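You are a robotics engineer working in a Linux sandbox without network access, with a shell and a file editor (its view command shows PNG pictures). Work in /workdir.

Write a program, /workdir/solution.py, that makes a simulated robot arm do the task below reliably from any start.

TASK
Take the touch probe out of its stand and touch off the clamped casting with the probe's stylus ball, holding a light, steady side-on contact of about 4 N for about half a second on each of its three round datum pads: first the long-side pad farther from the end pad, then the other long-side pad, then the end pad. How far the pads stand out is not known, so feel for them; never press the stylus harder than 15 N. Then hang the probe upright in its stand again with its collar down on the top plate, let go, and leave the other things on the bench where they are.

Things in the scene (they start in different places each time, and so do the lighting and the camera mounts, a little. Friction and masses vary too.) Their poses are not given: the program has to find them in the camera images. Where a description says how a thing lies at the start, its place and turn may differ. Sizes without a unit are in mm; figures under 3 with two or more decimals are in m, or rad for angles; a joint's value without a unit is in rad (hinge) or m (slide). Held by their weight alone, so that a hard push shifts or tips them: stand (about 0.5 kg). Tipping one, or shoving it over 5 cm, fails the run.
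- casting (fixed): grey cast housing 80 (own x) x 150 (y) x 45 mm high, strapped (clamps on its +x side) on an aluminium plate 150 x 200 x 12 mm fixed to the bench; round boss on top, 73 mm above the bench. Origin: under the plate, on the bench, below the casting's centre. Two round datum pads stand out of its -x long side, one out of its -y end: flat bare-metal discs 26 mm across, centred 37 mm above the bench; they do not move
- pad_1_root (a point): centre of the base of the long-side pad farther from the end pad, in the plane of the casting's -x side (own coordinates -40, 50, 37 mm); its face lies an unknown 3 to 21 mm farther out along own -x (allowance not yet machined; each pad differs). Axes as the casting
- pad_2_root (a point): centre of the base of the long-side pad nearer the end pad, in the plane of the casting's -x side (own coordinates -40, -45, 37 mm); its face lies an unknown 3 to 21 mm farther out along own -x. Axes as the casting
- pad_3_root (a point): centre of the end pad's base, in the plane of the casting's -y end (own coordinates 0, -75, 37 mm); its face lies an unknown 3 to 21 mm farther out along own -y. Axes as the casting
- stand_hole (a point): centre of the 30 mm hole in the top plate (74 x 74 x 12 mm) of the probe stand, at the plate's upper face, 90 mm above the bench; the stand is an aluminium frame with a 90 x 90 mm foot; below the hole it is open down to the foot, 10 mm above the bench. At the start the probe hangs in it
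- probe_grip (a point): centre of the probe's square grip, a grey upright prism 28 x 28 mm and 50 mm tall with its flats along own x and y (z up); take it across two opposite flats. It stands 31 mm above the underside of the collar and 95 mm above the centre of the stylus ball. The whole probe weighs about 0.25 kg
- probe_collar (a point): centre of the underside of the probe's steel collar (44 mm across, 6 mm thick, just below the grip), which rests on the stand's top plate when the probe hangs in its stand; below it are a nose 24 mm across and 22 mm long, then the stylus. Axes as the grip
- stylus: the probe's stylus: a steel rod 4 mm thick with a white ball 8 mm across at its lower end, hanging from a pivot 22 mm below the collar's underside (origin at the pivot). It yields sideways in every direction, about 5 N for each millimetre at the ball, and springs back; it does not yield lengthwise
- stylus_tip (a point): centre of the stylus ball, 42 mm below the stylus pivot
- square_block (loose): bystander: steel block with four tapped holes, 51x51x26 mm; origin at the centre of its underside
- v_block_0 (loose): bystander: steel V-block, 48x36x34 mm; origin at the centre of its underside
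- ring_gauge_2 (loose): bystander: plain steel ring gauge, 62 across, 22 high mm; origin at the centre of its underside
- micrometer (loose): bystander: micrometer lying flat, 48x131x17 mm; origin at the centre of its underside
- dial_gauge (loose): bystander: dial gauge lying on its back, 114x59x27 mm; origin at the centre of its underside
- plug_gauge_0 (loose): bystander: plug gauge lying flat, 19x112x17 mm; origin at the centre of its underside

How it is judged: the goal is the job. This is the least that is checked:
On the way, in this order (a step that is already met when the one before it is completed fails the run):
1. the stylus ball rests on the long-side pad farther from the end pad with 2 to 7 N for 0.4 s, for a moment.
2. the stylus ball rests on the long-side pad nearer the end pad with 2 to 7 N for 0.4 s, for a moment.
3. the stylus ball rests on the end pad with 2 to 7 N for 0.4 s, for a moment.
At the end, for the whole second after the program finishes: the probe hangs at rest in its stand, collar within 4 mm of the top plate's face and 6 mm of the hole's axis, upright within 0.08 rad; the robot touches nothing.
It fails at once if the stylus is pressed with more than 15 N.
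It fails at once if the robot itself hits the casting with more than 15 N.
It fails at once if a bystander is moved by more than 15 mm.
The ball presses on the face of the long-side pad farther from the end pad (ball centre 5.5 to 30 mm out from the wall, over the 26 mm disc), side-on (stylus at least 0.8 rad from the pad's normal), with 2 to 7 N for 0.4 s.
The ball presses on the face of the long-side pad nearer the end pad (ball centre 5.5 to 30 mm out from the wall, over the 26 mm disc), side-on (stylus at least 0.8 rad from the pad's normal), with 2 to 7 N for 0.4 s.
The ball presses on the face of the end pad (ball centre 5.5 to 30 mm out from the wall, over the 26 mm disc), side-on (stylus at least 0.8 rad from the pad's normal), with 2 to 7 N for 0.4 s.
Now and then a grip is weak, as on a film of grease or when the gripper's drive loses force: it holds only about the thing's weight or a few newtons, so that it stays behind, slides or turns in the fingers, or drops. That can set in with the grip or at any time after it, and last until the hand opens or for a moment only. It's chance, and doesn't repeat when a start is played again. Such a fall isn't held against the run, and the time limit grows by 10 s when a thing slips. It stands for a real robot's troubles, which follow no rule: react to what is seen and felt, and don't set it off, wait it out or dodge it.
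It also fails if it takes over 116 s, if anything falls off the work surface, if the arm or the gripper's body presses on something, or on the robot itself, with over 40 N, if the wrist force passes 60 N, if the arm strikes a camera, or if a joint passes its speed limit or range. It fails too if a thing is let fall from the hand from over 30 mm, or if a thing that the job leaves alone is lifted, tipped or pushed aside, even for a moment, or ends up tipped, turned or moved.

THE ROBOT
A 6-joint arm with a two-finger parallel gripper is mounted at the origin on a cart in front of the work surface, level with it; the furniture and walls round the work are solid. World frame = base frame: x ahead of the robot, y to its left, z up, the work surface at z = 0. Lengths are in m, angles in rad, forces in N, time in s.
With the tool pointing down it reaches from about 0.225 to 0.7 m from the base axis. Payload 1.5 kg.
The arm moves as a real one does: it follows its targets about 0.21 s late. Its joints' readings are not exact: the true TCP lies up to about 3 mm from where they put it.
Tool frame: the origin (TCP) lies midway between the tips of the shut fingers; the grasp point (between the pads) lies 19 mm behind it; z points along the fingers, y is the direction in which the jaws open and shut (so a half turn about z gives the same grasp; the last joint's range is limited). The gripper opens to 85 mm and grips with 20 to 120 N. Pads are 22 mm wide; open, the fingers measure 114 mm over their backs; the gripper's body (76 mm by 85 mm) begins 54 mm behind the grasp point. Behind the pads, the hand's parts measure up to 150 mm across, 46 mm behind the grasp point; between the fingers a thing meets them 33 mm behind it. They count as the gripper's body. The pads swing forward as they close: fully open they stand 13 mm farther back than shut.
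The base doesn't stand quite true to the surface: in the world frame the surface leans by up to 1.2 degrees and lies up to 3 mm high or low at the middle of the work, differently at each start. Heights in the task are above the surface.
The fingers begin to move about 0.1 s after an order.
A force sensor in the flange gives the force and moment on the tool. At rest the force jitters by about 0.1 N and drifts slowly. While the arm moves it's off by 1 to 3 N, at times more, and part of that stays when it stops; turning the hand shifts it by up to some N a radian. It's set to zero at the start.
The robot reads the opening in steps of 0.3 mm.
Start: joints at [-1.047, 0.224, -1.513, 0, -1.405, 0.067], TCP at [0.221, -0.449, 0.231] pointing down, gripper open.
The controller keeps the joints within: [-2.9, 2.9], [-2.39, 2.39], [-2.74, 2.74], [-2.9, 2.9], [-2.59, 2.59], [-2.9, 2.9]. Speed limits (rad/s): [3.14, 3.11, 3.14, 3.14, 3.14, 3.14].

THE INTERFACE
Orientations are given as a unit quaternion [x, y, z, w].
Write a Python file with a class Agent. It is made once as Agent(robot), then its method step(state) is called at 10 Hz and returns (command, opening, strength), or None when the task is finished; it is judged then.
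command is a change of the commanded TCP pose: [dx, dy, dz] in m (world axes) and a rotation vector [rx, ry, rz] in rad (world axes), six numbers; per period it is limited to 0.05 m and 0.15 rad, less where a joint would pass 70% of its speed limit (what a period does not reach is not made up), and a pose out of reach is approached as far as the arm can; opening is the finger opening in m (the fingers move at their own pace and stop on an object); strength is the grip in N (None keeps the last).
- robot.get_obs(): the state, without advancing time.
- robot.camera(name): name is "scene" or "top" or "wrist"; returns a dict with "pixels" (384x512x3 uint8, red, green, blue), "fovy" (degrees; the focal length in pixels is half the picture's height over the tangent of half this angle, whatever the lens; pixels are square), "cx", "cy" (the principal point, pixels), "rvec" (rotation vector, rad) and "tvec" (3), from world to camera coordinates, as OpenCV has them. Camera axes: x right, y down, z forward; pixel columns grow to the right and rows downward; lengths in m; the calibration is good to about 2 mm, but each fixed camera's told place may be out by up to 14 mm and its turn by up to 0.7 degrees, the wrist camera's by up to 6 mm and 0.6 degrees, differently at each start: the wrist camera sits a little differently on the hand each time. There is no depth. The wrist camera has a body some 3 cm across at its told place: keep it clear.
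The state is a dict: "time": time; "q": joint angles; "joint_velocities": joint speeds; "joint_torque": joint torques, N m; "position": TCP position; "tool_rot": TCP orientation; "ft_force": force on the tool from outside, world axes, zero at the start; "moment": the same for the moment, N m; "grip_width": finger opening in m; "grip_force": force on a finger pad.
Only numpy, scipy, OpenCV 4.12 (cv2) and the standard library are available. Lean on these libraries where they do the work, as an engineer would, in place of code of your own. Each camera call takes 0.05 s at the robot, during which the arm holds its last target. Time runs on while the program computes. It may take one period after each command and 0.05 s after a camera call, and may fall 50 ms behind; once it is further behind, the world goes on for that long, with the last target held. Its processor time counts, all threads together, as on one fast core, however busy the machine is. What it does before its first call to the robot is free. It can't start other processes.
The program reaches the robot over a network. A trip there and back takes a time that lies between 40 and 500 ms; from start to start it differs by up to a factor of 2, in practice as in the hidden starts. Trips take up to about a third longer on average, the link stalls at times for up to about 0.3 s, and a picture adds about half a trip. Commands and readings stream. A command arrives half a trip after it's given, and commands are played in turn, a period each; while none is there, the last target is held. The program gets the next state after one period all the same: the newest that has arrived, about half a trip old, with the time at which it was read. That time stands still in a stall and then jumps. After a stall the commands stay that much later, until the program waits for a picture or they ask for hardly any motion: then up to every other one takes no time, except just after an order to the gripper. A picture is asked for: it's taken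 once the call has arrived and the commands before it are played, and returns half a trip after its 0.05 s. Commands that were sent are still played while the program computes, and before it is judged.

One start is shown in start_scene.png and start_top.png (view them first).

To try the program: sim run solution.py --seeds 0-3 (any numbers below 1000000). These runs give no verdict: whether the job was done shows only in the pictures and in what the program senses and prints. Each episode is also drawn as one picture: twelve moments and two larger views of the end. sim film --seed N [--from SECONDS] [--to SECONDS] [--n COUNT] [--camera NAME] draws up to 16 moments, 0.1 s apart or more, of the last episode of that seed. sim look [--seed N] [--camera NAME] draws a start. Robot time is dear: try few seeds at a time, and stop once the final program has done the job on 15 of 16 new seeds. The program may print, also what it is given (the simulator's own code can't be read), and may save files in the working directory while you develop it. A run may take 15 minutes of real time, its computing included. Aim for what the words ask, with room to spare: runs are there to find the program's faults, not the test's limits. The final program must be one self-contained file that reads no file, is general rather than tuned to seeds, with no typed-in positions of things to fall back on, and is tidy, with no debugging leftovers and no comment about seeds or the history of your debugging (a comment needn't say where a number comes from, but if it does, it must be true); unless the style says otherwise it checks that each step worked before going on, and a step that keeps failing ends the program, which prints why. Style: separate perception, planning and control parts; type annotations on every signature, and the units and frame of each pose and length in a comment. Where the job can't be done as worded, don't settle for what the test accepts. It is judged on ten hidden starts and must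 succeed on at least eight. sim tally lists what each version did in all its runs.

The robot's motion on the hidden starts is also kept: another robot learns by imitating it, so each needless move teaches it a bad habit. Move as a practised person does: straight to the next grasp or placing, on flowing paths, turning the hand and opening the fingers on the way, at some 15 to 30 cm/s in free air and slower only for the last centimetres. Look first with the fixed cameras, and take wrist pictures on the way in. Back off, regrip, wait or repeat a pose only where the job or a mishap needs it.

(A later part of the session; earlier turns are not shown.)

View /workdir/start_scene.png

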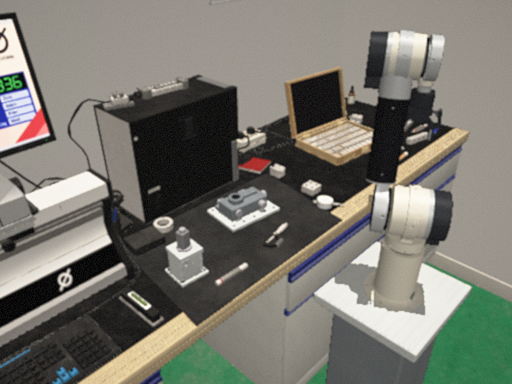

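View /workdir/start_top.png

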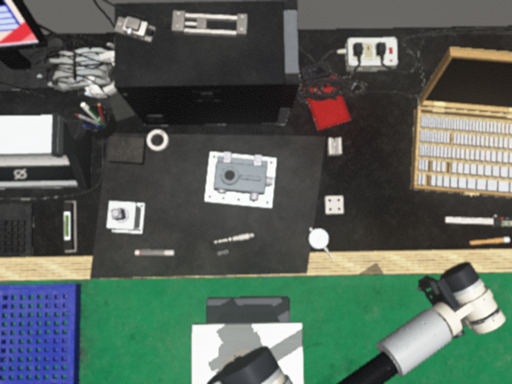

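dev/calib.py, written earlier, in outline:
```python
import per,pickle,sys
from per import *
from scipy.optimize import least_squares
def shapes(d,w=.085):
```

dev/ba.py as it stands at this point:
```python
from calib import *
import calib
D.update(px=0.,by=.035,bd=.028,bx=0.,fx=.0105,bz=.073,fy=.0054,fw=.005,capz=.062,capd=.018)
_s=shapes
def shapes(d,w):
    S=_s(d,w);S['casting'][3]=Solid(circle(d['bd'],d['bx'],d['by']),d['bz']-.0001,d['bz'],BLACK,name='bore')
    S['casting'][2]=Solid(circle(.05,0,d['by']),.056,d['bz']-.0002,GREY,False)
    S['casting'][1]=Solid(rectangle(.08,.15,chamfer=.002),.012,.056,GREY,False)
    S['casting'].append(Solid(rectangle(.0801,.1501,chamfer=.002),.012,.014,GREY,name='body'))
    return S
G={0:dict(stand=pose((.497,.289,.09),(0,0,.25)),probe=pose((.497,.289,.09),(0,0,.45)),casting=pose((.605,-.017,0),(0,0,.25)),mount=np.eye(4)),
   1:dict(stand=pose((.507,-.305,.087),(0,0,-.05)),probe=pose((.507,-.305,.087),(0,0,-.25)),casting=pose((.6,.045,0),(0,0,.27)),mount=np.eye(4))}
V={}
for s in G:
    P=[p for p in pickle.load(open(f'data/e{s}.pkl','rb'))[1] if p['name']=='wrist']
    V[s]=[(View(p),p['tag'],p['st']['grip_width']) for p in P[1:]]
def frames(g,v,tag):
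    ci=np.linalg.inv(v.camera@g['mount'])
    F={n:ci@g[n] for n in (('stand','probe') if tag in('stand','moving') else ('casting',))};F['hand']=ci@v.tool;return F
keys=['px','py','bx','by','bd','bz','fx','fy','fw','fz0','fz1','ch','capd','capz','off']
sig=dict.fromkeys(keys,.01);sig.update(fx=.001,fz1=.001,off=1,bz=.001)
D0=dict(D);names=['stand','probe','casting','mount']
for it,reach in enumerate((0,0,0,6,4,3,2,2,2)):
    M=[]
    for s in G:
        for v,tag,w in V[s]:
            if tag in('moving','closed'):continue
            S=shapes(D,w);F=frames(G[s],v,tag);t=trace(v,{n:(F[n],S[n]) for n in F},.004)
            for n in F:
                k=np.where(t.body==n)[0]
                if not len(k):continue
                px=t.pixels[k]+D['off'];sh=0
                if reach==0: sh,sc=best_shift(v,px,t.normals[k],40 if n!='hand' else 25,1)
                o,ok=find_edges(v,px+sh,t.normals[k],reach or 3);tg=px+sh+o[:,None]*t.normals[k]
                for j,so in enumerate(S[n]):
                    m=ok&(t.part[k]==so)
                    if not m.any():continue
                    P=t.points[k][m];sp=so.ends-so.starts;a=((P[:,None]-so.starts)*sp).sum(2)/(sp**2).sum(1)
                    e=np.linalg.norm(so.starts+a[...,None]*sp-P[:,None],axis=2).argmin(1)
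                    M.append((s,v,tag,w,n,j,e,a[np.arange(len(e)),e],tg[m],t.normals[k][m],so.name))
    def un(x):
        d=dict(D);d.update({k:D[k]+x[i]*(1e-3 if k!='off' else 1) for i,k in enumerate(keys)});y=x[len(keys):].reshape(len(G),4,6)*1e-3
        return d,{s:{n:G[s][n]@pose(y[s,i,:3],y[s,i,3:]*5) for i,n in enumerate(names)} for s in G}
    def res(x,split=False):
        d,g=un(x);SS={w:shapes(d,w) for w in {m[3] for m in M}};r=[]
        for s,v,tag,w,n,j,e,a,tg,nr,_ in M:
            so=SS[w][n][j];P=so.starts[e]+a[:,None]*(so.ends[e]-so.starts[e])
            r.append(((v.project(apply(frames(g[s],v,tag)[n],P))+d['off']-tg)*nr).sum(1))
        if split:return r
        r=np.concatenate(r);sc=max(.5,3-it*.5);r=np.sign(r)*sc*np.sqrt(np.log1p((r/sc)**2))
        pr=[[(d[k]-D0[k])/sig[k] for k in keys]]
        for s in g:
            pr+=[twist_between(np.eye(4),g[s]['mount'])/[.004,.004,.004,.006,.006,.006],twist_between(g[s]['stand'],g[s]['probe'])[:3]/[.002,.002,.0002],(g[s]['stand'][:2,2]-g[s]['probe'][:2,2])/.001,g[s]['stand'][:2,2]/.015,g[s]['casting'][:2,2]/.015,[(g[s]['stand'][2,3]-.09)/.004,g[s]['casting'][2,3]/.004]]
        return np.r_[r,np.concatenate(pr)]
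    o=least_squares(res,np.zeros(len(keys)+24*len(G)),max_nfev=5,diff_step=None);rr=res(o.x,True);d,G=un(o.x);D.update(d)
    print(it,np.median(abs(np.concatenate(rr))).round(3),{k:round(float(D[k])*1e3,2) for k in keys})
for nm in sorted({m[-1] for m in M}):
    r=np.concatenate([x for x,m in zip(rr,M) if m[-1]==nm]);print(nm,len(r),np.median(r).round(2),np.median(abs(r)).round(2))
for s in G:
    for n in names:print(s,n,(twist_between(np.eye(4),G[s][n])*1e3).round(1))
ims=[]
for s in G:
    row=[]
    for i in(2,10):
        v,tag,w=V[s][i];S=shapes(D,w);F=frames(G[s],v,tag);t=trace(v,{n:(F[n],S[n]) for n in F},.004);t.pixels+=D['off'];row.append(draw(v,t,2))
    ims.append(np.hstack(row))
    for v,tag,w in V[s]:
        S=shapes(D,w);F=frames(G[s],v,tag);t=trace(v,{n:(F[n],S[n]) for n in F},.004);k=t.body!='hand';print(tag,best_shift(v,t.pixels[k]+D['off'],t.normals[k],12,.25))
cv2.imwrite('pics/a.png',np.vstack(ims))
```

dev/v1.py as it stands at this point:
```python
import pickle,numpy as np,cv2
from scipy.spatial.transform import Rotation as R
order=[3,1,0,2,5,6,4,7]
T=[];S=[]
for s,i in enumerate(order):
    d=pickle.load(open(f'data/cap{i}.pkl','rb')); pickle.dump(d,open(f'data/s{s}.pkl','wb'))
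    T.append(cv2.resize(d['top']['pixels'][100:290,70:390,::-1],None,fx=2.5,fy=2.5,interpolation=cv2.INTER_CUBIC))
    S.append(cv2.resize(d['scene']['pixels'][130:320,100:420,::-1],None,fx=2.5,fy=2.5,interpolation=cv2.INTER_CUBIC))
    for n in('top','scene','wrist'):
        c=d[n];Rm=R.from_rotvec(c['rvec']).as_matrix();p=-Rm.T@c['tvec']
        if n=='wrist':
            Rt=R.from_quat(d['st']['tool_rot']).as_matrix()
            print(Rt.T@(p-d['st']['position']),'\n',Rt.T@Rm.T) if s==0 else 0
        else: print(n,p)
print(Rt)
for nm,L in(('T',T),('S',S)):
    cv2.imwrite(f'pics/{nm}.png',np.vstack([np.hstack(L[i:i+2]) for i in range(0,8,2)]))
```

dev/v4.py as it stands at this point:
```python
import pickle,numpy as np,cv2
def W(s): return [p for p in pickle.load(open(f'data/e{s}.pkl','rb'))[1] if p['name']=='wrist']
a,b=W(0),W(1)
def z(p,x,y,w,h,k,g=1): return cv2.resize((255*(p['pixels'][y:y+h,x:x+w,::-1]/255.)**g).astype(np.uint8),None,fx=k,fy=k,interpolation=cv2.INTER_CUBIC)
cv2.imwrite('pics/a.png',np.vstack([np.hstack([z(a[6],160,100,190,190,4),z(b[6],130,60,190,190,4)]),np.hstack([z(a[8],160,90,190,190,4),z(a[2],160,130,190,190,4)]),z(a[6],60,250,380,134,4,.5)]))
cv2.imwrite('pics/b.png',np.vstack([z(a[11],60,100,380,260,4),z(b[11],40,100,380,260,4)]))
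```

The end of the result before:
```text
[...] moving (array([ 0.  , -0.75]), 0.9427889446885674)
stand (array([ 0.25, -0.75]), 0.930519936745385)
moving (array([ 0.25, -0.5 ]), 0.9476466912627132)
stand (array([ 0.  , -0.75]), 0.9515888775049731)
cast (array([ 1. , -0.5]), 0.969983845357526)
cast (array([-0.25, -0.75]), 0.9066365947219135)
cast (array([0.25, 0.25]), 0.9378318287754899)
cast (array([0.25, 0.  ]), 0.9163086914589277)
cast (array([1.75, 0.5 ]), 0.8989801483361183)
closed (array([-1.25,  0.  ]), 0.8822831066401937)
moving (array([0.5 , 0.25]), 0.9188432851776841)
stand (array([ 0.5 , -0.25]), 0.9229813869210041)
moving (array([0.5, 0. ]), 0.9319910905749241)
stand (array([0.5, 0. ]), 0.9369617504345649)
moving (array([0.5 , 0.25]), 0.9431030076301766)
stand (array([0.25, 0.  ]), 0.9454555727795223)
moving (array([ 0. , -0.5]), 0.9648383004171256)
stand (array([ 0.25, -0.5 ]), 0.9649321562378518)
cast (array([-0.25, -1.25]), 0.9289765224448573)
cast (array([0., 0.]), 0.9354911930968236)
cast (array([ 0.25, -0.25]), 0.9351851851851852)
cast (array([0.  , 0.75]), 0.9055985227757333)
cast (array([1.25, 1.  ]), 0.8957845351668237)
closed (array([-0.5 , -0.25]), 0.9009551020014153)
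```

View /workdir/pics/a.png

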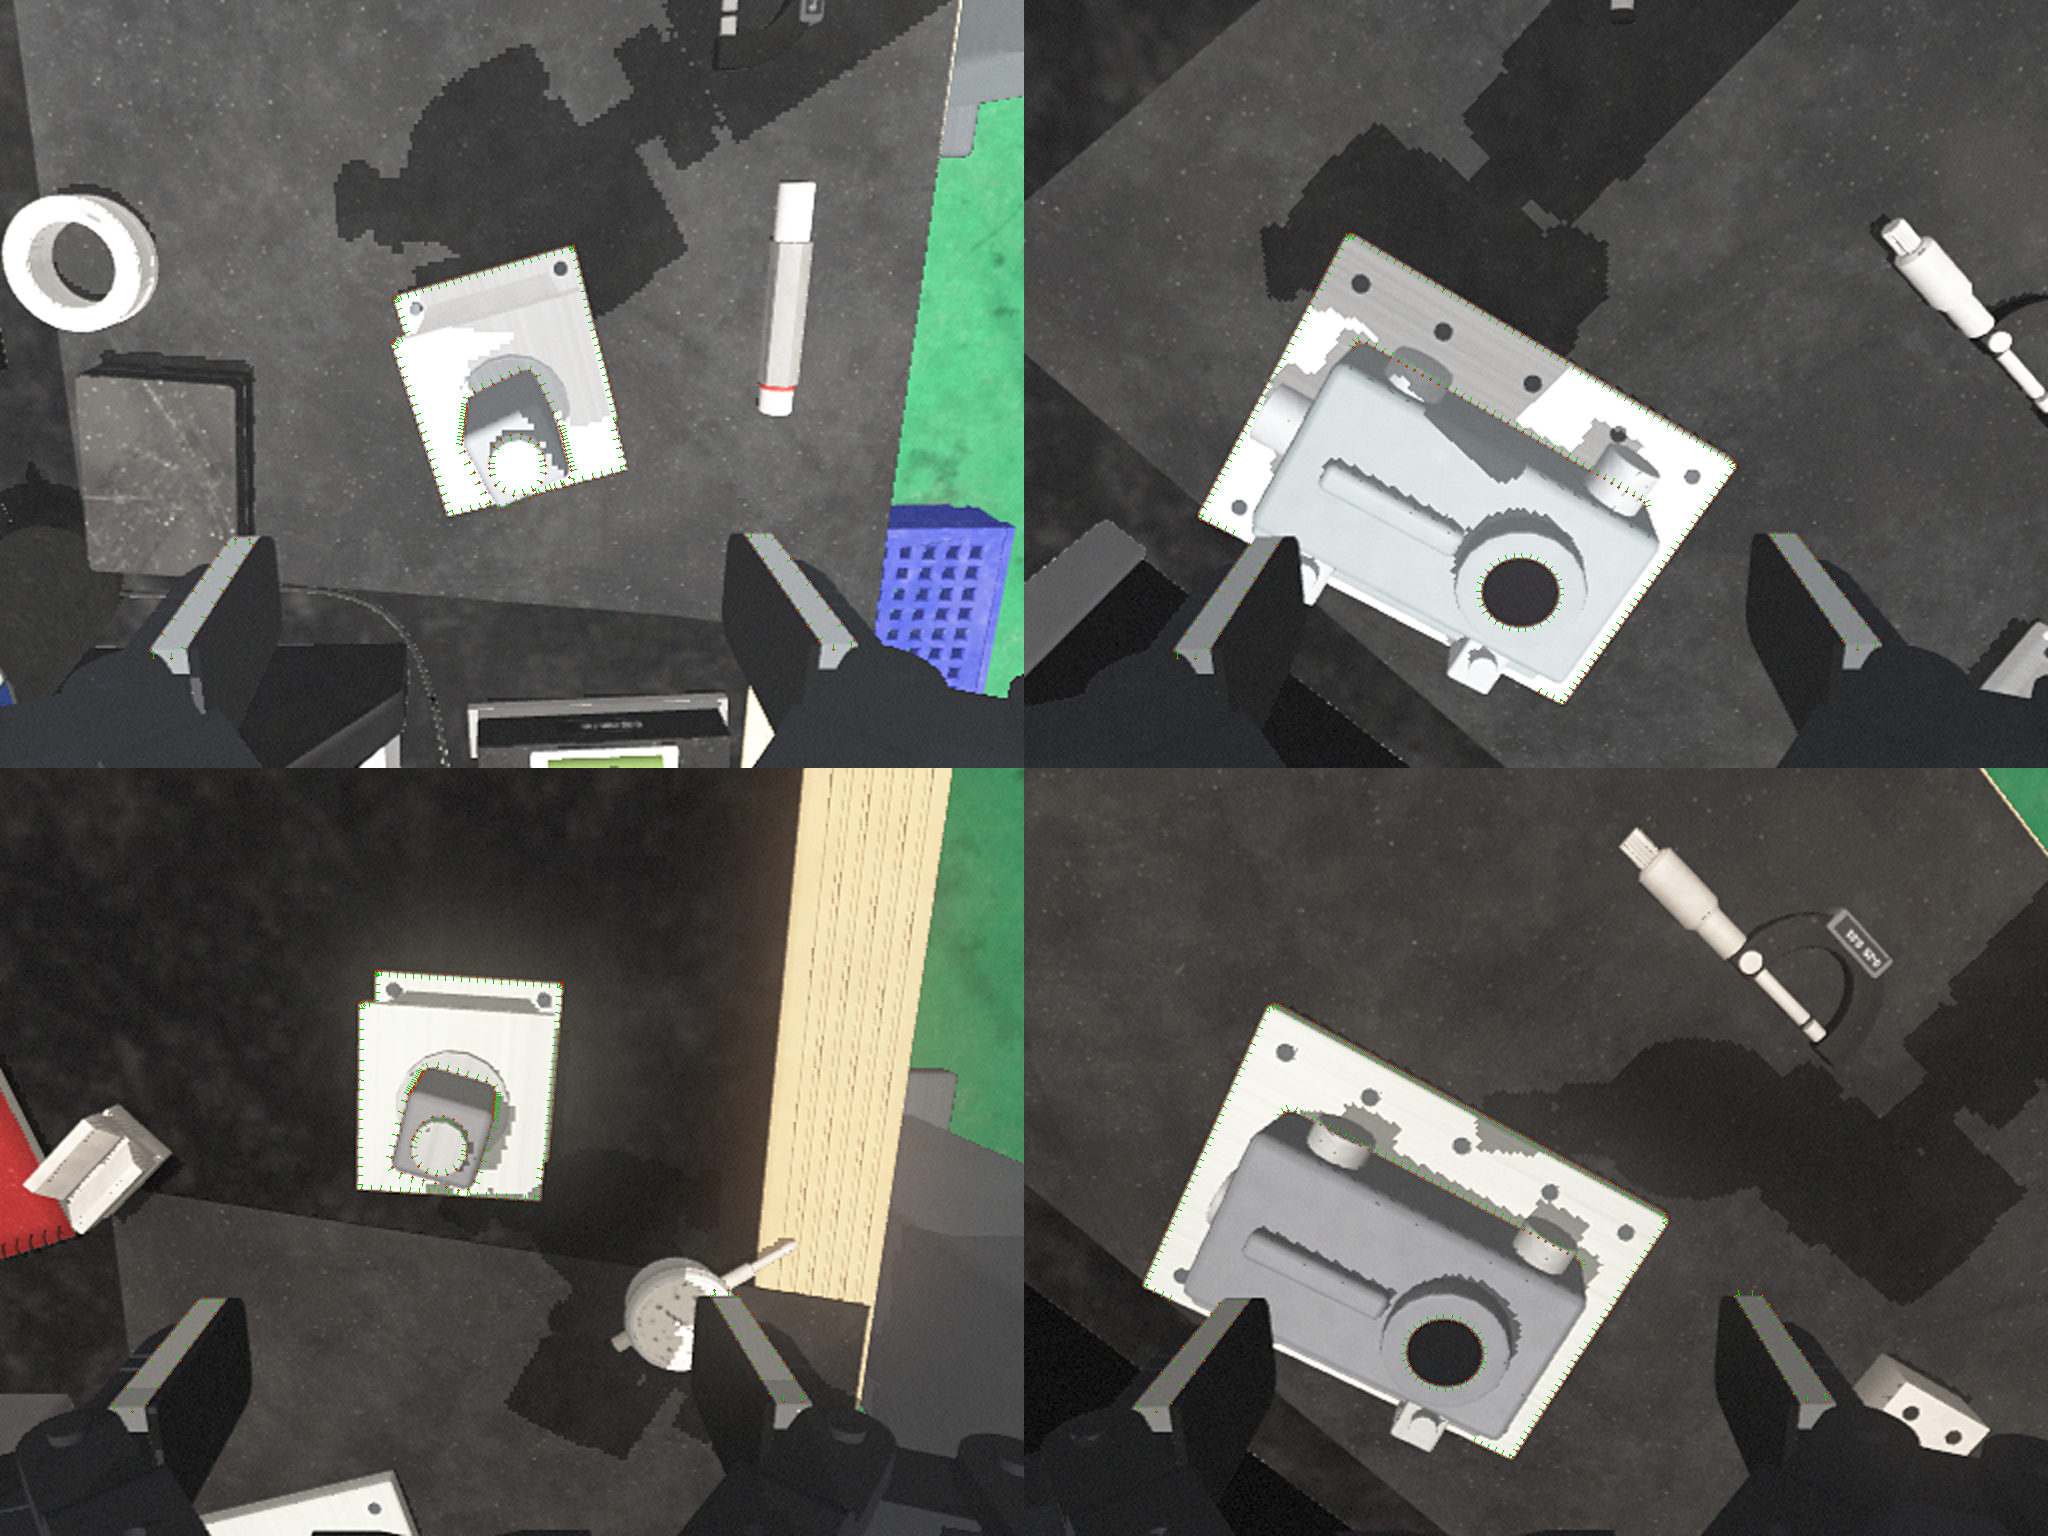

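```bash
cd /workdir; python3 - <<'E'
s=open('dev/ba.py').read()
s=s.replace("D.update(px=0.,by=.035,bd=.028","D.update(k1=0.,df=0.,px=0.,by=.03,bd=.03").replace("'off']\nsig","'off','k1','df']\nsig").replace("off=1,","off=1,k1=.1,df=.02,")
s=s.replace("r.append(((v.project(apply(frames(g[s],v,tag)[n],P))+d['off']-tg)*nr).sum(1))","Q=apply(frames(g[s],v,tag)[n],P);q=Q[:,:2]/Q[:,2:];r.append(((v.centre+v.focal*q*(1+d['df']+d['k1']*(q**2).sum(1)[:,None])+d['off']-tg)*nr).sum(1))")
s=s.replace("(0,0,0,6,4,3,2,2,2)","(0,0,0,6,4,3,3,3,3)")
open('dev/ba.py','w').write(s)
E
python3 dev/ba.py | head -26 | tail -19
```

```text
7 0.202 {'px': -1.28, 'py': -0.48, 'bx': -2.1, 'by': 29.51, 'bd': 30.11, 'bz': 74.23, 'fx': 10.91, 'fy': 4.5, 'fw': 4.99, 'fz0': -52.18, 'fz1': -14.08, 'ch': 2.48, 'capd': 17.21, 'capz': 63.93, 'off': 115.12, 'k1': 8.24, 'df': -4.05}
8 0.204 {'px': -1.28, 'py': -0.49, 'bx': -2.1, 'by': 29.49, 'bd': 30.1, 'bz': 74.24, 'fx': 10.9, 'fy': 4.51, 'fw': 5.0, 'fz0': -52.76, 'fz1': -14.08, 'ch': 2.48, 'capd': 17.23, 'capz': 63.88, 'off': 136.05, 'k1': 8.53, 'df': -4.05}
body 311 -0.06 0.4
bore 260 0.0 0.21
cap 152 -0.04 0.44
foot 450 -0.13 0.21
grip 425 0.08 0.33
plate 1238 -0.08 0.23
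strip 699 0.01 0.1
top 397 0.14 0.2
0 stand [492.2 289.   94.8  11.6   1.  265.7]
0 probe [ 4.919e+02  2.893e+02  9.470e+01  1.190e+01 -1.000e-01  4.245e+02]
0 casting [606.3 -18.3  -1.    8.8   4.2 232.2]
0 mount [-1.8 -4.7  2.9 -2.6  4.4 12.3]
1 stand [ 506.7 -311.    86.3   -2.8   18.2  -79.2]
1 probe [ 506.5 -311.    86.2   -4.7   17.8 -304.8]
1 casting [601.7  42.5  -4.4  -3.4  21.9 263.7]
1 mount [ 5.3 -2.7  0.8  0.8 -2.1 14.9]
moving (array([ 0. , -0.5]), 0.9294921992257523)
```

```bash
cd /workdir; cat > dev/part1.py <<'E'
"""Touch off the three datum pads of a clamped casting with a hand-held probe.

Units are m, rad, N and s throughout.  A pose is a 4x4 matrix that takes a thing's own
coordinates into a named parent frame; a twist is (x, y, z, rx, ry, rz) in a pose's own axes.

Frames
  world    the robot's base frame, z up
  tool     origin at the TCP, z along the fingers, y along the jaws' travel
  camera   x right, y down, z forward
  casting  origin on the bench below the casting's centre
  stand    origin at the centre of the hole, in the top plate's upper face
  probe    origin at the centre of the collar's underside, z towards the grip
"""
from __future__ import annotations

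from dataclasses import dataclass
from typing import Any, Callable, Generator, Sequence

import cv2
import numpy as np
from scipy import ndimage
from scipy.spatial.transform import Rotation

Array = np.ndarray


# ======================================================================================
# Geometry
# ======================================================================================

def pose(position: Sequence[float] = (0, 0, 0), rotvec: Sequence[float] = (0, 0, 0)) -> Array:
    """Pose from a position (m) and a rotation vector (rad), both in the parent frame."""
    out = np.eye(4)
    out[:3, :3] = cv2.Rodrigues(np.array(rotvec, float))[0]
    out[:3, 3] = position
    return out


def apply(frame: Array, points: Sequence[float] | Array) -> Array:
    """Points (m) taken from a pose's own coordinates into its parent frame."""
    return np.asarray(points) @ frame[:3, :3].T + frame[:3, 3]


def moved(frame: Array, offset: Array) -> Array:
    """The pose shifted by an offset (m, parent frame)."""
    return pose(offset) @ frame


def rotvec_of(matrix: Array) -> Array:
    """Rotation vector (rad) of a pose or a rotation matrix."""
    return Rotation.from_matrix(matrix[:3, :3]).as_rotvec()


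def twist_between(start: Array, end: Array) -> Array:
    """Twist (m, rad; axes of start) that leads from one pose to another."""
    step = np.linalg.inv(start) @ end
    return np.r_[step[:3, 3], rotvec_of(step)]


def yaw_of(frame: Array) -> float:
    """Heading (rad) of a pose's x axis about its parent's z axis."""
    return float(np.arctan2(frame[1, 0], frame[0, 0]))


def wrap(angle: float, period: float = 2 * np.pi) -> float:
    """The angle (rad) brought within half a period of zero."""
    return (angle + period / 2) % period - period / 2


UP = np.array([0.0, 0.0, 1.0])
FLIP = pose(rotvec=(np.pi, 0, 0))       # a downward tool in an upright frame

# Told pose of the wrist camera (m, rad; tool frame).
MOUNT = pose((0.07088, 0.00131, -0.14172), (-0.2214, -0.2210, 1.5598))
FULL_OPENING = 0.085                    # m

STAND_HEIGHT = 0.090                    # m, top plate above the bench
GRIP_WIDTH = 0.028                      # m, across the probe's flats
BALL = np.array([0.0, 0.0, -0.064])     # m, probe frame
BALL_RADIUS = 0.004                     # m
PAD_RADIUS = 0.013                      # m
PAD_LOWEST, PAD_HIGHEST = 0.003, 0.021  # m, range of a pad's face out from its wall

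# Pad frames (m, rad; casting frame) in touching order: origin at the root, z out of the wall.
PADS = (pose((-0.040, 0.050, 0.037), (0, -np.pi / 2, 0)),
        pose((-0.040, -0.045, 0.037), (0, -np.pi / 2, 0)),
        pose((0.0, -0.075, 0.037), (np.pi / 2, 0, 0)))


class Failure(Exception):
    """A step that could not be completed; the message says why."""


# ======================================================================================
# Perception: outline models of the things, fitted to the edges in the pictures
# ======================================================================================

BLACK, BENCH, GREY, METAL = range(4)    # surface tones, darkest first


class Solid:
    """Convex prism in a body's frame (m).  One that is not traced only hides others."""

    def __init__(self, section: Array, z0: float, z1: float, tone: int, traced: bool = True,
                 frame: Array = np.eye(4)) -> None:
        n = len(section)
        low = apply(frame, np.c_[section, np.full(n, z0)])
        high = apply(frame, np.c_[section, np.full(n, z1)])
        axis, side = frame[:3, 2], np.arange(n)
        walls = np.cross(np.roll(low, -1, 0) - low, axis)
        self.normals = np.vstack([walls / np.linalg.norm(walls, axis=1)[:, None], -axis, axis])
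        self.offsets = np.sum(self.normals * np.vstack([low, low[0], high[0]]), axis=1)
        self.starts = np.vstack([low, high, low])
        self.spans = np.vstack([np.roll(low, -1, 0), np.roll(high, -1, 0), high]) - self.starts
        self.faces = np.c_[np.tile(side, 3), np.r_[[n] * n, [n + 1] * n, np.roll(side, 1)]]
        self.centre = (low.mean(0) + high.mean(0)) / 2
        self.tone, self.traced = tone, traced

    def outline(self, eye: Array, spacing: float) -> tuple[Array, Array]:
        """Silhouette points and tangents as seen from eye (m, body frame), spacing rad apart."""
        front = self.normals @ eye > self.offsets
        rim = front[self.faces[:, 0]] != front[self.faces[:, 1]]
        starts, spans = self.starts[rim], self.spans[rim]
        sight = starts + spans / 2 - eye
        angles = np.linalg.norm(np.cross(sight, spans), axis=1) / np.sum(sight ** 2, axis=1)
        counts = np.round(angles / spacing + 0.3).astype(int)
        edge = np.repeat(np.arange(len(counts)), counts)
        along = (np.arange(len(edge)) - (np.cumsum(counts) - counts)[edge] + 0.5) / counts[edge]
        return starts[edge] + along[:, None] * spans[edge], spans[edge]

    def entry(self, eye: Array, rays: Array) -> Array:
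        """Multiple of each ray from eye (m, body frame) at which it enters; inf if it misses."""
        rate = self.normals @ rays.T + 1e-12
        hit = (self.offsets - self.normals @ eye)[:, None] / rate
        enter = np.where(rate < 0, hit, -np.inf).max(0)
        leave = np.where(rate > 0, hit, np.inf).min(0)
        return np.where((enter < leave) & (leave > 0), enter, np.inf)


def rectangle(size_x: float, size_y: float, x: float = 0.0, y: float = 0.0,
              chamfer: float = 0.0) -> Array:
    """Anticlockwise corners (m) of a rectangle centred on (x, y)."""
    corners = np.array([[1, 1], [-1, 1], [-1, -1], [1, -1]]) * [size_x / 2, size_y / 2]
    if chamfer:
        cuts = np.array([[0, -1], [-1, 0], [1, 0], [0, -1], [0, 1], [1, 0], [-1, 0], [0, 1]])
        corners = np.repeat(corners, 2, axis=0) + chamfer * cuts
    return corners + [x, y]


def circle(diameter: float, x: float = 0.0, y: float = 0.0, sides: int = 20) -> Array:
    """Anticlockwise corners (m) of a polygon that stands for a circle centred on (x, y)."""
    angles = np.arange(sides) * 2 * np.pi / sides
    return np.c_[np.cos(angles), np.sin(angles)] * diameter / 2 * 1.008 + [x, y]


def hand_solids(opening: float) -> list[Solid]:
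    """Fingers (m, tool frame) at an opening (m); their grey flanks are traced when wide open."""
    tip = -0.0141 * (opening / FULL_OPENING) ** 2.5
    wide = opening > FULL_OPENING - 0.001
    solids = []
    for side in (1, -1):
        face = side * opening / 2
        solids += [
            Solid(rectangle(0.0002, 0.005, 0.011, face + side * 0.0046), tip - 0.036, tip, GREY, wide),
            Solid(rectangle(0.0218, 0.016, 0, face + side * 0.008), tip - 0.038, tip, BLACK, False),
            Solid(rectangle(0.036, 0.050, 0, face + side * 0.027), -0.09, tip - 0.040, BLACK, False)]
    return solids


# Sizes in m, each in its thing's own frame.
MODELS = {
    "casting": [
        Solid(rectangle(0.150, 0.200), 0.0, 0.012, METAL),                      # plate
        Solid(rectangle(0.080, 0.150), 0.012, 0.057, GREY, False),              # housing
        Solid(circle(0.052, 0, 0.030), 0.057, 0.073, GREY, False),              # boss
        Solid(circle(0.030, -0.0008, 0.030), 0.0739, 0.074, BLACK),             # bore
        Solid(rectangle(0.036, 0.024, 0.052, 0.047), 0.012, 0.075, METAL, False),   # clamps
        Solid(rectangle(0.036, 0.024, 0.052, -0.047), 0.012, 0.075, METAL, False)],
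    "stand": [
        Solid(rectangle(0.090, 0.090), -0.090, -0.080, METAL),                  # foot
        Solid(rectangle(0.070, 0.070), -0.080, -0.012, METAL, False),           # frame
        Solid(rectangle(0.074, 0.074), -0.012, 0.0, METAL)],                    # top plate
    "probe": [
        Solid(circle(0.024), -0.022, 0.0, METAL),                               # nose
        Solid(circle(0.044), 0.0, 0.006, METAL),                                # collar
        Solid(rectangle(0.028, 0.028, chamfer=0.0024), 0.006, 0.055, GREY),     # grip
        Solid(circle(0.0174), 0.055, 0.0638, METAL)],                           # cap
}

Bodies = dict[str, tuple[Array, list[Solid]]]   # name -> pose (camera frame) and solids


class View:
    """A picture with its told calibration and its brightness gradient."""

    def __init__(self, picture: dict[str, Any]) -> None:
        self.pixels = picture["pixels"]
        self.focal = self.pixels.shape[0] / 2 / np.tan(np.radians(picture["fovy"]) / 2)  # px
        self.centre = np.array([picture["cx"], picture["cy"]])                           # px
        self.camera = np.linalg.inv(pose(picture["tvec"], picture["rvec"]))  # m, world frame
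        self.tool = self.camera @ np.linalg.inv(MOUNT)   # m, world frame; wrist pictures only
        grey = cv2.cvtColor(self.pixels, cv2.COLOR_RGB2GRAY).astype(np.float32)
        shade = cv2.GaussianBlur(np.sqrt(grey), (0, 0), 0.7)
        self.gradient = [cv2.Sobel(shade, cv2.CV_32F, dx, 1 - dx, scale=1 / 8) for dx in (1, 0)]

    def project(self, points: Array) -> Array:
        """Pixel coordinates of points (m, camera frame)."""
        return self.focal * points[..., :2] / points[..., 2:] + self.centre

    def slope(self, pixels: Array, normals: Array) -> Array:
        """Rise in brightness along each of n normals at n x m pixels, less any rise across."""
        gx, gy = (cv2.remap(g, pixels.astype(np.float32), None, cv2.INTER_LINEAR)
                  for g in self.gradient)
        nx, ny = normals[:, :1].astype(np.float32), normals[:, 1:].astype(np.float32)
        return gx * nx + gy * ny - 0.5 * np.abs(gx * ny - gy * nx)

    def overhead(self, image: Array, height: float) -> Array:
        """The image resampled onto the level plane at height (m): MAP cells, rows along y."""
        cells = np.linalg.inv(self.camera)[:3] @ np.array(
            [[MAP_CELL, 0, MAP_CORNER[0]], [0, MAP_CELL, MAP_CORNER[1]], [0, 0, height], [0, 0, 1]])
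        lens = np.array([[self.focal, 0, self.centre[0]], [0, self.focal, self.centre[1]], [0, 0, 1]])
        return cv2.warpPerspective(image, lens @ cells, MAP_SIZE,
                                   flags=cv2.INTER_LINEAR | cv2.WARP_INVERSE_MAP)


@dataclass
class Trace:
    """Points at which the models' outlines should show as edges."""
    body: Array      # name of each point's body
    points: Array    # m, body frame
    seen: Array      # m, camera frame
    pixels: Array    # px
    normals: Array   # unit vectors in the picture, towards the brighter side

    def __getitem__(self, keep: Array) -> Trace:
        return Trace(*(column[keep] for column in vars(self).values()))


def first_hits(bodies: Bodies, rays: Array) -> tuple[Array, Array]:
    """Multiple of each ray (m, camera frame) at which it meets a solid, and the tone met."""
    depth, tone = np.full(len(rays), np.inf), np.full(len(rays), BENCH)
    for frame, solids in bodies.values():
        eye, local = -frame[:3, 3] @ frame[:3, :3], rays @ frame[:3, :3]
        for solid in solids:
            entry = solid.entry(eye, local)
            tone = np.where(entry < depth, solid.tone, tone)
            depth = np.minimum(depth, entry)
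    return depth, tone


def trace(view: View, bodies: Bodies, names: Sequence[str], spacing: float = 4.0) -> Trace:
    """Unhidden outline points, spacing px apart, at which the named bodies change the tone."""
    rows = []
    for name in names:
        frame, solids = bodies[name]
        eye = -frame[:3, 3] @ frame[:3, :3]
        for solid in (s for s in solids if s.traced):
            points, tangents = solid.outline(eye, spacing / view.focal)
            seen = apply(frame, points)
            plane = np.cross(seen, tangents @ frame[:3, :3].T)
            inward = plane[:, :2] * np.sign(plane @ apply(frame, solid.centre))[:, None]
            inward /= np.linalg.norm(inward, axis=1)[:, None]
            rows.append((np.full(len(seen), name), points, seen, inward, np.full(len(seen), solid.tone)))
    body, points, seen, inward, tone = (np.concatenate(column) for column in zip(*rows))
    just_outside = seen - np.c_[inward, np.zeros(len(seen))] * seen[:, 2:] * 1.5 / view.focal
    depth, behind = first_hits(bodies, just_outside)
    pixels = view.project(seen)
    keep = (depth > 0.985) & (behind != tone) & (seen[:, 2] > 0.02)
    keep &= np.all((pixels > 3) & (pixels < np.array(view.pixels.shape[1::-1]) - 4), axis=1)
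    return Trace(body, points, seen, pixels, inward * np.sign(tone - behind)[:, None])[keep]


FAINT_EDGE, CLEAR_EDGE = 0.12, 0.6      # slopes of the root of the grey level, per px


def find_edges(view: View, pixels: Array, normals: Array, reach: float) -> tuple[Array, Array]:
    """Offset (px) along each normal to the likeliest edge within reach (px), and if there is one."""
    offsets = np.arange(-reach - 0.5, reach + 0.75, 0.5)
    slopes = view.slope(pixels[:, None] + offsets[:, None] * normals[:, None], normals)
    inner = slopes[:, 1:-1]
    peaks = (inner >= slopes[:, :-2]) & (inner > slopes[:, 2:]) & (inner > FAINT_EDGE)
    merit = peaks * np.minimum(inner, CLEAR_EDGE) * (1 - 0.5 * np.abs(offsets[1:-1]) / reach)
    best, rows = merit.argmax(1) + 1, np.arange(len(pixels))
    before, top, after = (slopes[rows, best + k] for k in (-1, 0, 1))
    vertex = 0.25 * (before - after) / np.minimum(before - 2 * top + after, -1e-6)
    return offsets[best] + np.clip(vertex, -0.25, 0.25), peaks.any(1)


def best_shift(view: View, outline: Trace, reach: float, step: float = 1.5) -> tuple[Array, float]:
    """Shift (px, within reach) that lays an outline best on the edges, and its score (0 to 1)."""
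    if len(outline.pixels) < 8:
        return np.zeros(2), 0.0
    ticks = step * np.arange(-round(reach / step), round(reach / step) + 1)
    shifts = np.stack(np.meshgrid(ticks, ticks), -1).reshape(-1, 2)
    slopes = view.slope(outline.pixels[:, None] + shifts, outline.normals)
    scores = np.clip(slopes / CLEAR_EDGE, 0, 1).mean(0)
    return shifts[scores.argmax()], float(scores.max())


# Map of the bench within the arm's reach (m, world frame).
MAP_CORNER, MAP_CELL, MAP_SIZE = np.array([0.22, -0.56]), 0.004, (150, 280)


def find_slab(metal: Array, size: tuple[float, float], yaws: Array) -> tuple[Array, float, float]:
    """Centre (m, world xy), yaw and score of the likeliest lone rectangle (size in m) on a map."""
    band = 0.012                        # m, allowance either side of the rim
    half = int((np.hypot(*size) / 2 + 2 * band) / MAP_CELL)
    y, x = np.mgrid[-half:half + 1, -half:half + 1] * MAP_CELL
    best = (np.zeros(2), 0.0, -1.0)
    for yaw in yaws:
        outside = np.maximum(np.abs(x * np.cos(yaw) + y * np.sin(yaw)) - size[0] / 2,
                             np.abs(y * np.cos(yaw) - x * np.sin(yaw)) - size[1] / 2)
        rim, moat = (outside < 0) & (outside > -2 * band), (outside > 0) & (outside < band)
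        template = (rim / rim.sum() - moat / moat.sum()).astype(np.float32)
        _, score, _, cell = cv2.minMaxLoc(cv2.filter2D(metal, -1, template))
        if score > best[2]:
            best = (MAP_CORNER + MAP_CELL * np.array(cell), float(yaw), score)
    return best


def survey(view: View) -> tuple[Array, Array]:
    """Rough poses (m, world frame) of the casting and the stand from the top camera."""
    darkest, brightest = (f(view.pixels, axis=2).astype(np.float32) for f in (np.min, np.max))
    metal = np.clip((darkest - 75) / 40, 0, 1) * (brightest - darkest < 0.2 * brightest)
    to_camera = np.linalg.inv(view.camera)

    def polish(name: str, guesses: list[Array], reach: float) -> Array:
        """The guess that fits the edges best, shifted by up to reach (px)."""
        fits = [best_shift(view, trace(view, {name: (to_camera @ g, MODELS[name])}, [name], 2.0),
                           reach, 0.7) for g in guesses]
        k = int(np.argmax([score for _, score in fits]))
        if fits[k][1] < 0.5:
            raise Failure(f"the top camera does not show the {name}")
        scale = (to_camera @ guesses[k])[2, 3] / view.focal     # m per px
        return moved(guesses[k], view.camera[:3, :2] @ fits[k][0] * scale * [1, 1, 0])

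    centre, yaw, _ = find_slab(view.overhead(metal, 0.012), (0.150, 0.200), np.arange(0, np.pi, 0.1))
    casting = polish("casting", [pose((*centre, 0), UP * (yaw + turn + half_turn))
                                 for turn in (-0.05, -0.025, 0, 0.025, 0.05)
                                 for half_turn in (0, -np.pi)], 2.0)
    rest = view.overhead(metal, 0.05)
    plate = apply(casting, np.c_[rectangle(0.17, 0.22), np.zeros(4)])[:, :2]
    cv2.fillConvexPoly(rest, np.round((plate - MAP_CORNER) / MAP_CELL).astype(np.int32), 0)
    centre, yaw, _ = find_slab(rest, (0.092, 0.092), np.arange(0, np.pi / 2, 0.13))
    stand = polish("stand", [pose((*centre, STAND_HEIGHT), UP * (yaw + turn))
                             for turn in np.arange(-0.2, 0.21, 0.04)], 3.5)
    return casting, stand


class Tracker:
    """Joint Kalman estimate, from wrist pictures, of the camera's mounting and the things' poses.

    "mount" is the true camera in the told camera frame.  The things are in the world frame,
    but for the probe while it is held, which is then in the tool frame (all m, rad).
    """

    NAMES = ("mount", "casting", "stand", "probe")
    EDGE_NOISE = 1.2                    # px; generous, as neighbouring points err together

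    def __init__(self) -> None:
        self.poses = {name: np.eye(4) for name in self.NAMES}
        self.blocks = {name: slice(6 * k, 6 * k + 6) for k, name in enumerate(self.NAMES)}
        self.covariance = np.eye(6 * len(self.NAMES))
        self.held = False
        self.heights: list[list[float]] = [[] for _ in PADS]
        self.reset("mount", np.eye(4), (0.004,) * 3 + (0.006, 0.006, 0.01))

    def __getitem__(self, name: str) -> Array:
        return self.poses[name]

    def reset(self, name: str, frame: Array, sigma: Sequence[float]) -> None:
        """Start a pose afresh; sigma is its standard deviation as a twist."""
        block = self.blocks[name]
        self.poses[name] = frame
        self.covariance[block, :] = self.covariance[:, block] = 0
        self.loosen(name, sigma)

    def loosen(self, name: str, sigma: Sequence[float]) -> None:
        """Allow for a pose having changed by about the twist sigma."""
        self.covariance[self.blocks[name], self.blocks[name]] += np.diag(np.square(sigma))

    def bodies(self, view: View, names: Sequence[str], opening: float) -> Bodies:
        """The named things and the hand at an opening (m), posed in the camera frame."""
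        world = np.linalg.inv(view.camera @ self["mount"])
        tool = world @ view.tool
        bodies = {name: ((tool if name == "probe" and self.held else world) @ self[name], MODELS[name])
                  for name in names}
        return bodies | {"hand": (tool, hand_solids(opening))}

    def fit(self, view: View, present: Sequence[str], searches: dict[str, float],
            opening: float) -> dict[str, float]:
        """Fit the bodies in searches, looking that far (px) for each, among the present things.

        Returns the share of each one's outline that ends up lying on an edge.
        """
        prior, information = dict(self.poses), np.linalg.inv(self.covariance)
        for stage, reach in enumerate((4.0, 4.0, 3.0, 2.0, 1.5)):
            bodies = self.bodies(view, present, opening)
            outline = trace(view, bodies, list(searches))
            if len(outline.pixels) == 0:
                return dict.fromkeys(searches, 0.0)
            shifts = np.zeros_like(outline.pixels)
            for name, search in searches.items():
                if stage == 0 and search:
                    own = outline.body == name
                    sparse = outline[np.flatnonzero(own)[::max(1, own.sum() // 60)]]
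                    shifts[own] = best_shift(view, sparse, search)[0]
            offsets, found = find_edges(view, outline.pixels + shifts, outline.normals, reach)
            weights = found / (1 + (3 * offsets / reach) ** 2) / self.EDGE_NOISE ** 2
            errors = offsets + np.sum(shifts * outline.normals, axis=1)
            jacobian = self._jacobian(view, bodies, outline)
            drift = np.concatenate([twist_between(prior[n], self[n]) for n in self.NAMES])
            normal = information + jacobian.T @ (weights[:, None] * jacobian)
            step = np.linalg.solve(normal, jacobian.T @ (weights * errors) - information @ drift)
            for name, block in self.blocks.items():
                self.poses[name] = self[name] @ pose(step[block][:3], step[block][3:])
        self.covariance = np.linalg.inv(normal)
        return {name: float(found[outline.body == name].sum() / max(np.sum(outline.body == name), 12))
                for name in searches}

    def _jacobian(self, view: View, bodies: Bodies, outline: Trace) -> Array:
        """Motion (px) of each outline point along its normal per unit twist of each pose."""
        seen, normals = outline.seen, outline.normals
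        pull = np.c_[normals, -np.sum(normals * seen[:, :2], axis=1) / seen[:, 2]]
        pull *= view.focal / seen[:, 2:]
        jacobian = np.zeros((len(seen), len(self.covariance)))
        jacobian[:, self.blocks["mount"]] = -np.c_[pull, np.cross(seen, pull)]
        for name in bodies.keys() & self.blocks.keys():
            own = outline.body == name
            local = pull[own] @ bodies[name][0][:3, :3]
            jacobian[own, self.blocks[name]] = np.c_[local, np.cross(outline.points[own], local)]
        return jacobian

    def choose_probe(self, view: View, present: Sequence[str], guesses: list[Array],
                     opening: float, reach: float) -> None:
        """Take the probe pose that fits the edges best when shifted by up to reach (px)."""
        scores = []
        for guess in guesses:
            self.poses["probe"] = guess
            outline = trace(view, self.bodies(view, present, opening), ["probe"])
            scores.append(best_shift(view, outline, reach, 1.0)[1])
        self.poses["probe"] = guesses[int(np.argmax(scores))]
E
cat > dev/t1.py <<'E'
from part1 import *
import pickle,time
from calib import draw
for s in range(8):
    v=View(pickle.load(open(f'data/s{s}.pkl','rb'))['top']);t=time.process_time();c,st=survey(v)
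    print(s,c[:3,3].round(3),round(yaw_of(c),3),st[:3,3].round(3),round(wrap(yaw_of(st),np.pi/2),3),time.process_time()-t)
for s in(0,1):
  P=pickle.load(open(f'data/e{s}.pkl','rb'))[1]
  c,st=survey(View(P[0]))
  for i in(3,5,7):
    t=time.process_time()
    T=Tracker();T.reset('stand',st,(.02,.02,.005,.015,.015,.06));T.reset('casting',c,(.02,.02,.005,.015,.015,.06));v=View(P[i])
    q=T.fit(v,['stand'],{'hand':30,'stand':55},.085)
    T.reset('probe',T['stand'],(.002,.002,.001,.01,.01,.1))
    T.choose_probe(v,['stand','probe'],[T['stand']@pose(rotvec=UP*a) for a in np.arange(0,np.pi/2,.1)],.085,3)
    q2=T.fit(v,['stand','probe'],{'probe':3},.085)
    print(s,q,q2,time.process_time()-t)
    for n in('mount','stand','probe'):print('  ',n,(twist_between(np.eye(4),T[n])*1e3).round(1),round(wrap(yaw_of(T[n]),np.pi/2),3))
    q=T.fit(View(P[13]),['casting'],{'casting':45},.085);print('  ',q,(twist_between(np.eye(4),T['casting'])*1e3).round(1))
E
python3 dev/t1.py
```

```text
0 [ 0.614 -0.016  0.   ] 0.225 [0.5   0.296 0.09 ] 0.26 0.1375879230000001
1 [0.59  0.064 0.   ] 0.25 [ 0.498 -0.288  0.09 ] -0.061 0.12391702900000001
2 [0.634 0.004 0.   ] -0.117 [0.52  0.282 0.09 ] -0.361 0.12324499799999988
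3 [0.624 0.034 0.   ] -0.167 [0.504 0.286 0.09 ] 0.17 0.11417222900000001
4 [0.554 0.022 0.   ] 0.025 [0.468 0.304 0.09 ] -0.361 0.124969039
5 [ 0.584 -0.028  0.   ] -0.167 [0.492 0.266 0.09 ] 0.35 0.1174684749999999
6 [ 0.55  -0.032  0.   ] -0.067 [0.474 0.278 0.09 ] -0.101 0.12218931499999997
7 [ 0.628 -0.044  0.   ] -0.117 [ 0.528 -0.274  0.09 ] -0.181 0.12558027199999988
0 {'hand': 0.9393939393939394, 'stand': 0.9175257731958762} {'probe': 0.8970588235294118} 0.07465828499999994
   mount [-2.  -4.   1.4  2.7  2.2  5.7] 0.006
   stand [493.  288.2  94.    6.4  -0.  272.4] 0.272
   probe [492.5 288.7  93.6  11.   -3.3 422.1] 0.422
   {'casting': 1.0} [ 6.050e+02 -2.010e+01 -1.000e+00  6.000e-01  5.300e+00  2.359e+02]
0 {'hand': 0.9393939393939394, 'stand': 0.9907407407407407} {'probe': 0.9210526315789473} 0.07153349599999981
   mount [-2.  -4.1  1.5  2.2  2.5  6. ] 0.006
   stand [493.1 288.5  94.4   4.6  -0.6 270.7] 0.271
   probe [492.6 288.8  94.    7.6  -4.4 398.2] 0.398
   {'casting': 1.0} [605.1 -19.9  -1.    1.2   5.1 235.7]
0 {'hand': 0.9393939393939394, 'stand': 0.9782608695652174} {'probe': 0.81} 0.07296172400000023
   mount [-2.1 -4.   1.4  2.8  2.8  5.6] 0.006
   stand [492.8 287.9  95.8   9.8  -4.7 270.4] 0.27
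   probe [492.5 288.7  95.1  11.7  -6.3 423.3] 0.423
   {'casting': 1.0} [605.  -20.   -1.    0.9   5.6 236.1]
1 {'hand': 0.890625, 'stand': 0.8440366972477065} {'probe': 0.78125} 0.06603674600000042
   mount [ 3.4 -2.9  0.6  3.   5.7  0.8] 0.001
   stand [ 505.4 -311.6   86.2  -19.8  -23.8 1501.2] -0.069
   probe [ 507.6 -311.4   86.   -33.7  -14.6 2813. ] -0.329
   {'casting': 0.8814432989690721} [600.2  43.2  -5.6  -3.7  23.8 278.8]
1 {'hand': 0.90625, 'stand': 0.9838709677419355} {'probe': 0.8732394366197183} 0.06754520000000008
   mount [ 4.  -2.6  0.7  5.7  1.8  2.2] 0.002
   stand [ 505.9 -313.7   90.     8.3  -11.  1501.3] -0.069
   probe [ 507.1 -312.1   89.4    5.7  -26.7 2838. ] -0.303
   {'casting': 0.8814432989690721} [600.3  42.1  -5.8  -7.4  23.7 276.4]
1 {'hand': 0.84375, 'stand': 0.9701492537313433} {'probe': 0.8404255319148937} 0.06900489200000015
   mount [ 4.5 -2.5 -0.   4.4  0.5  7.2] 0.007
   stand [ 506.2 -312.5   89.     7.     1.9 1499. ] -0.072
   probe [ 506.9 -311.4   88.2   15.7  -12.1 2838.6] -0.303
   {'casting': 0.8762886597938144} [600.4  42.   -4.8  -6.6  23.5 270.6]
```

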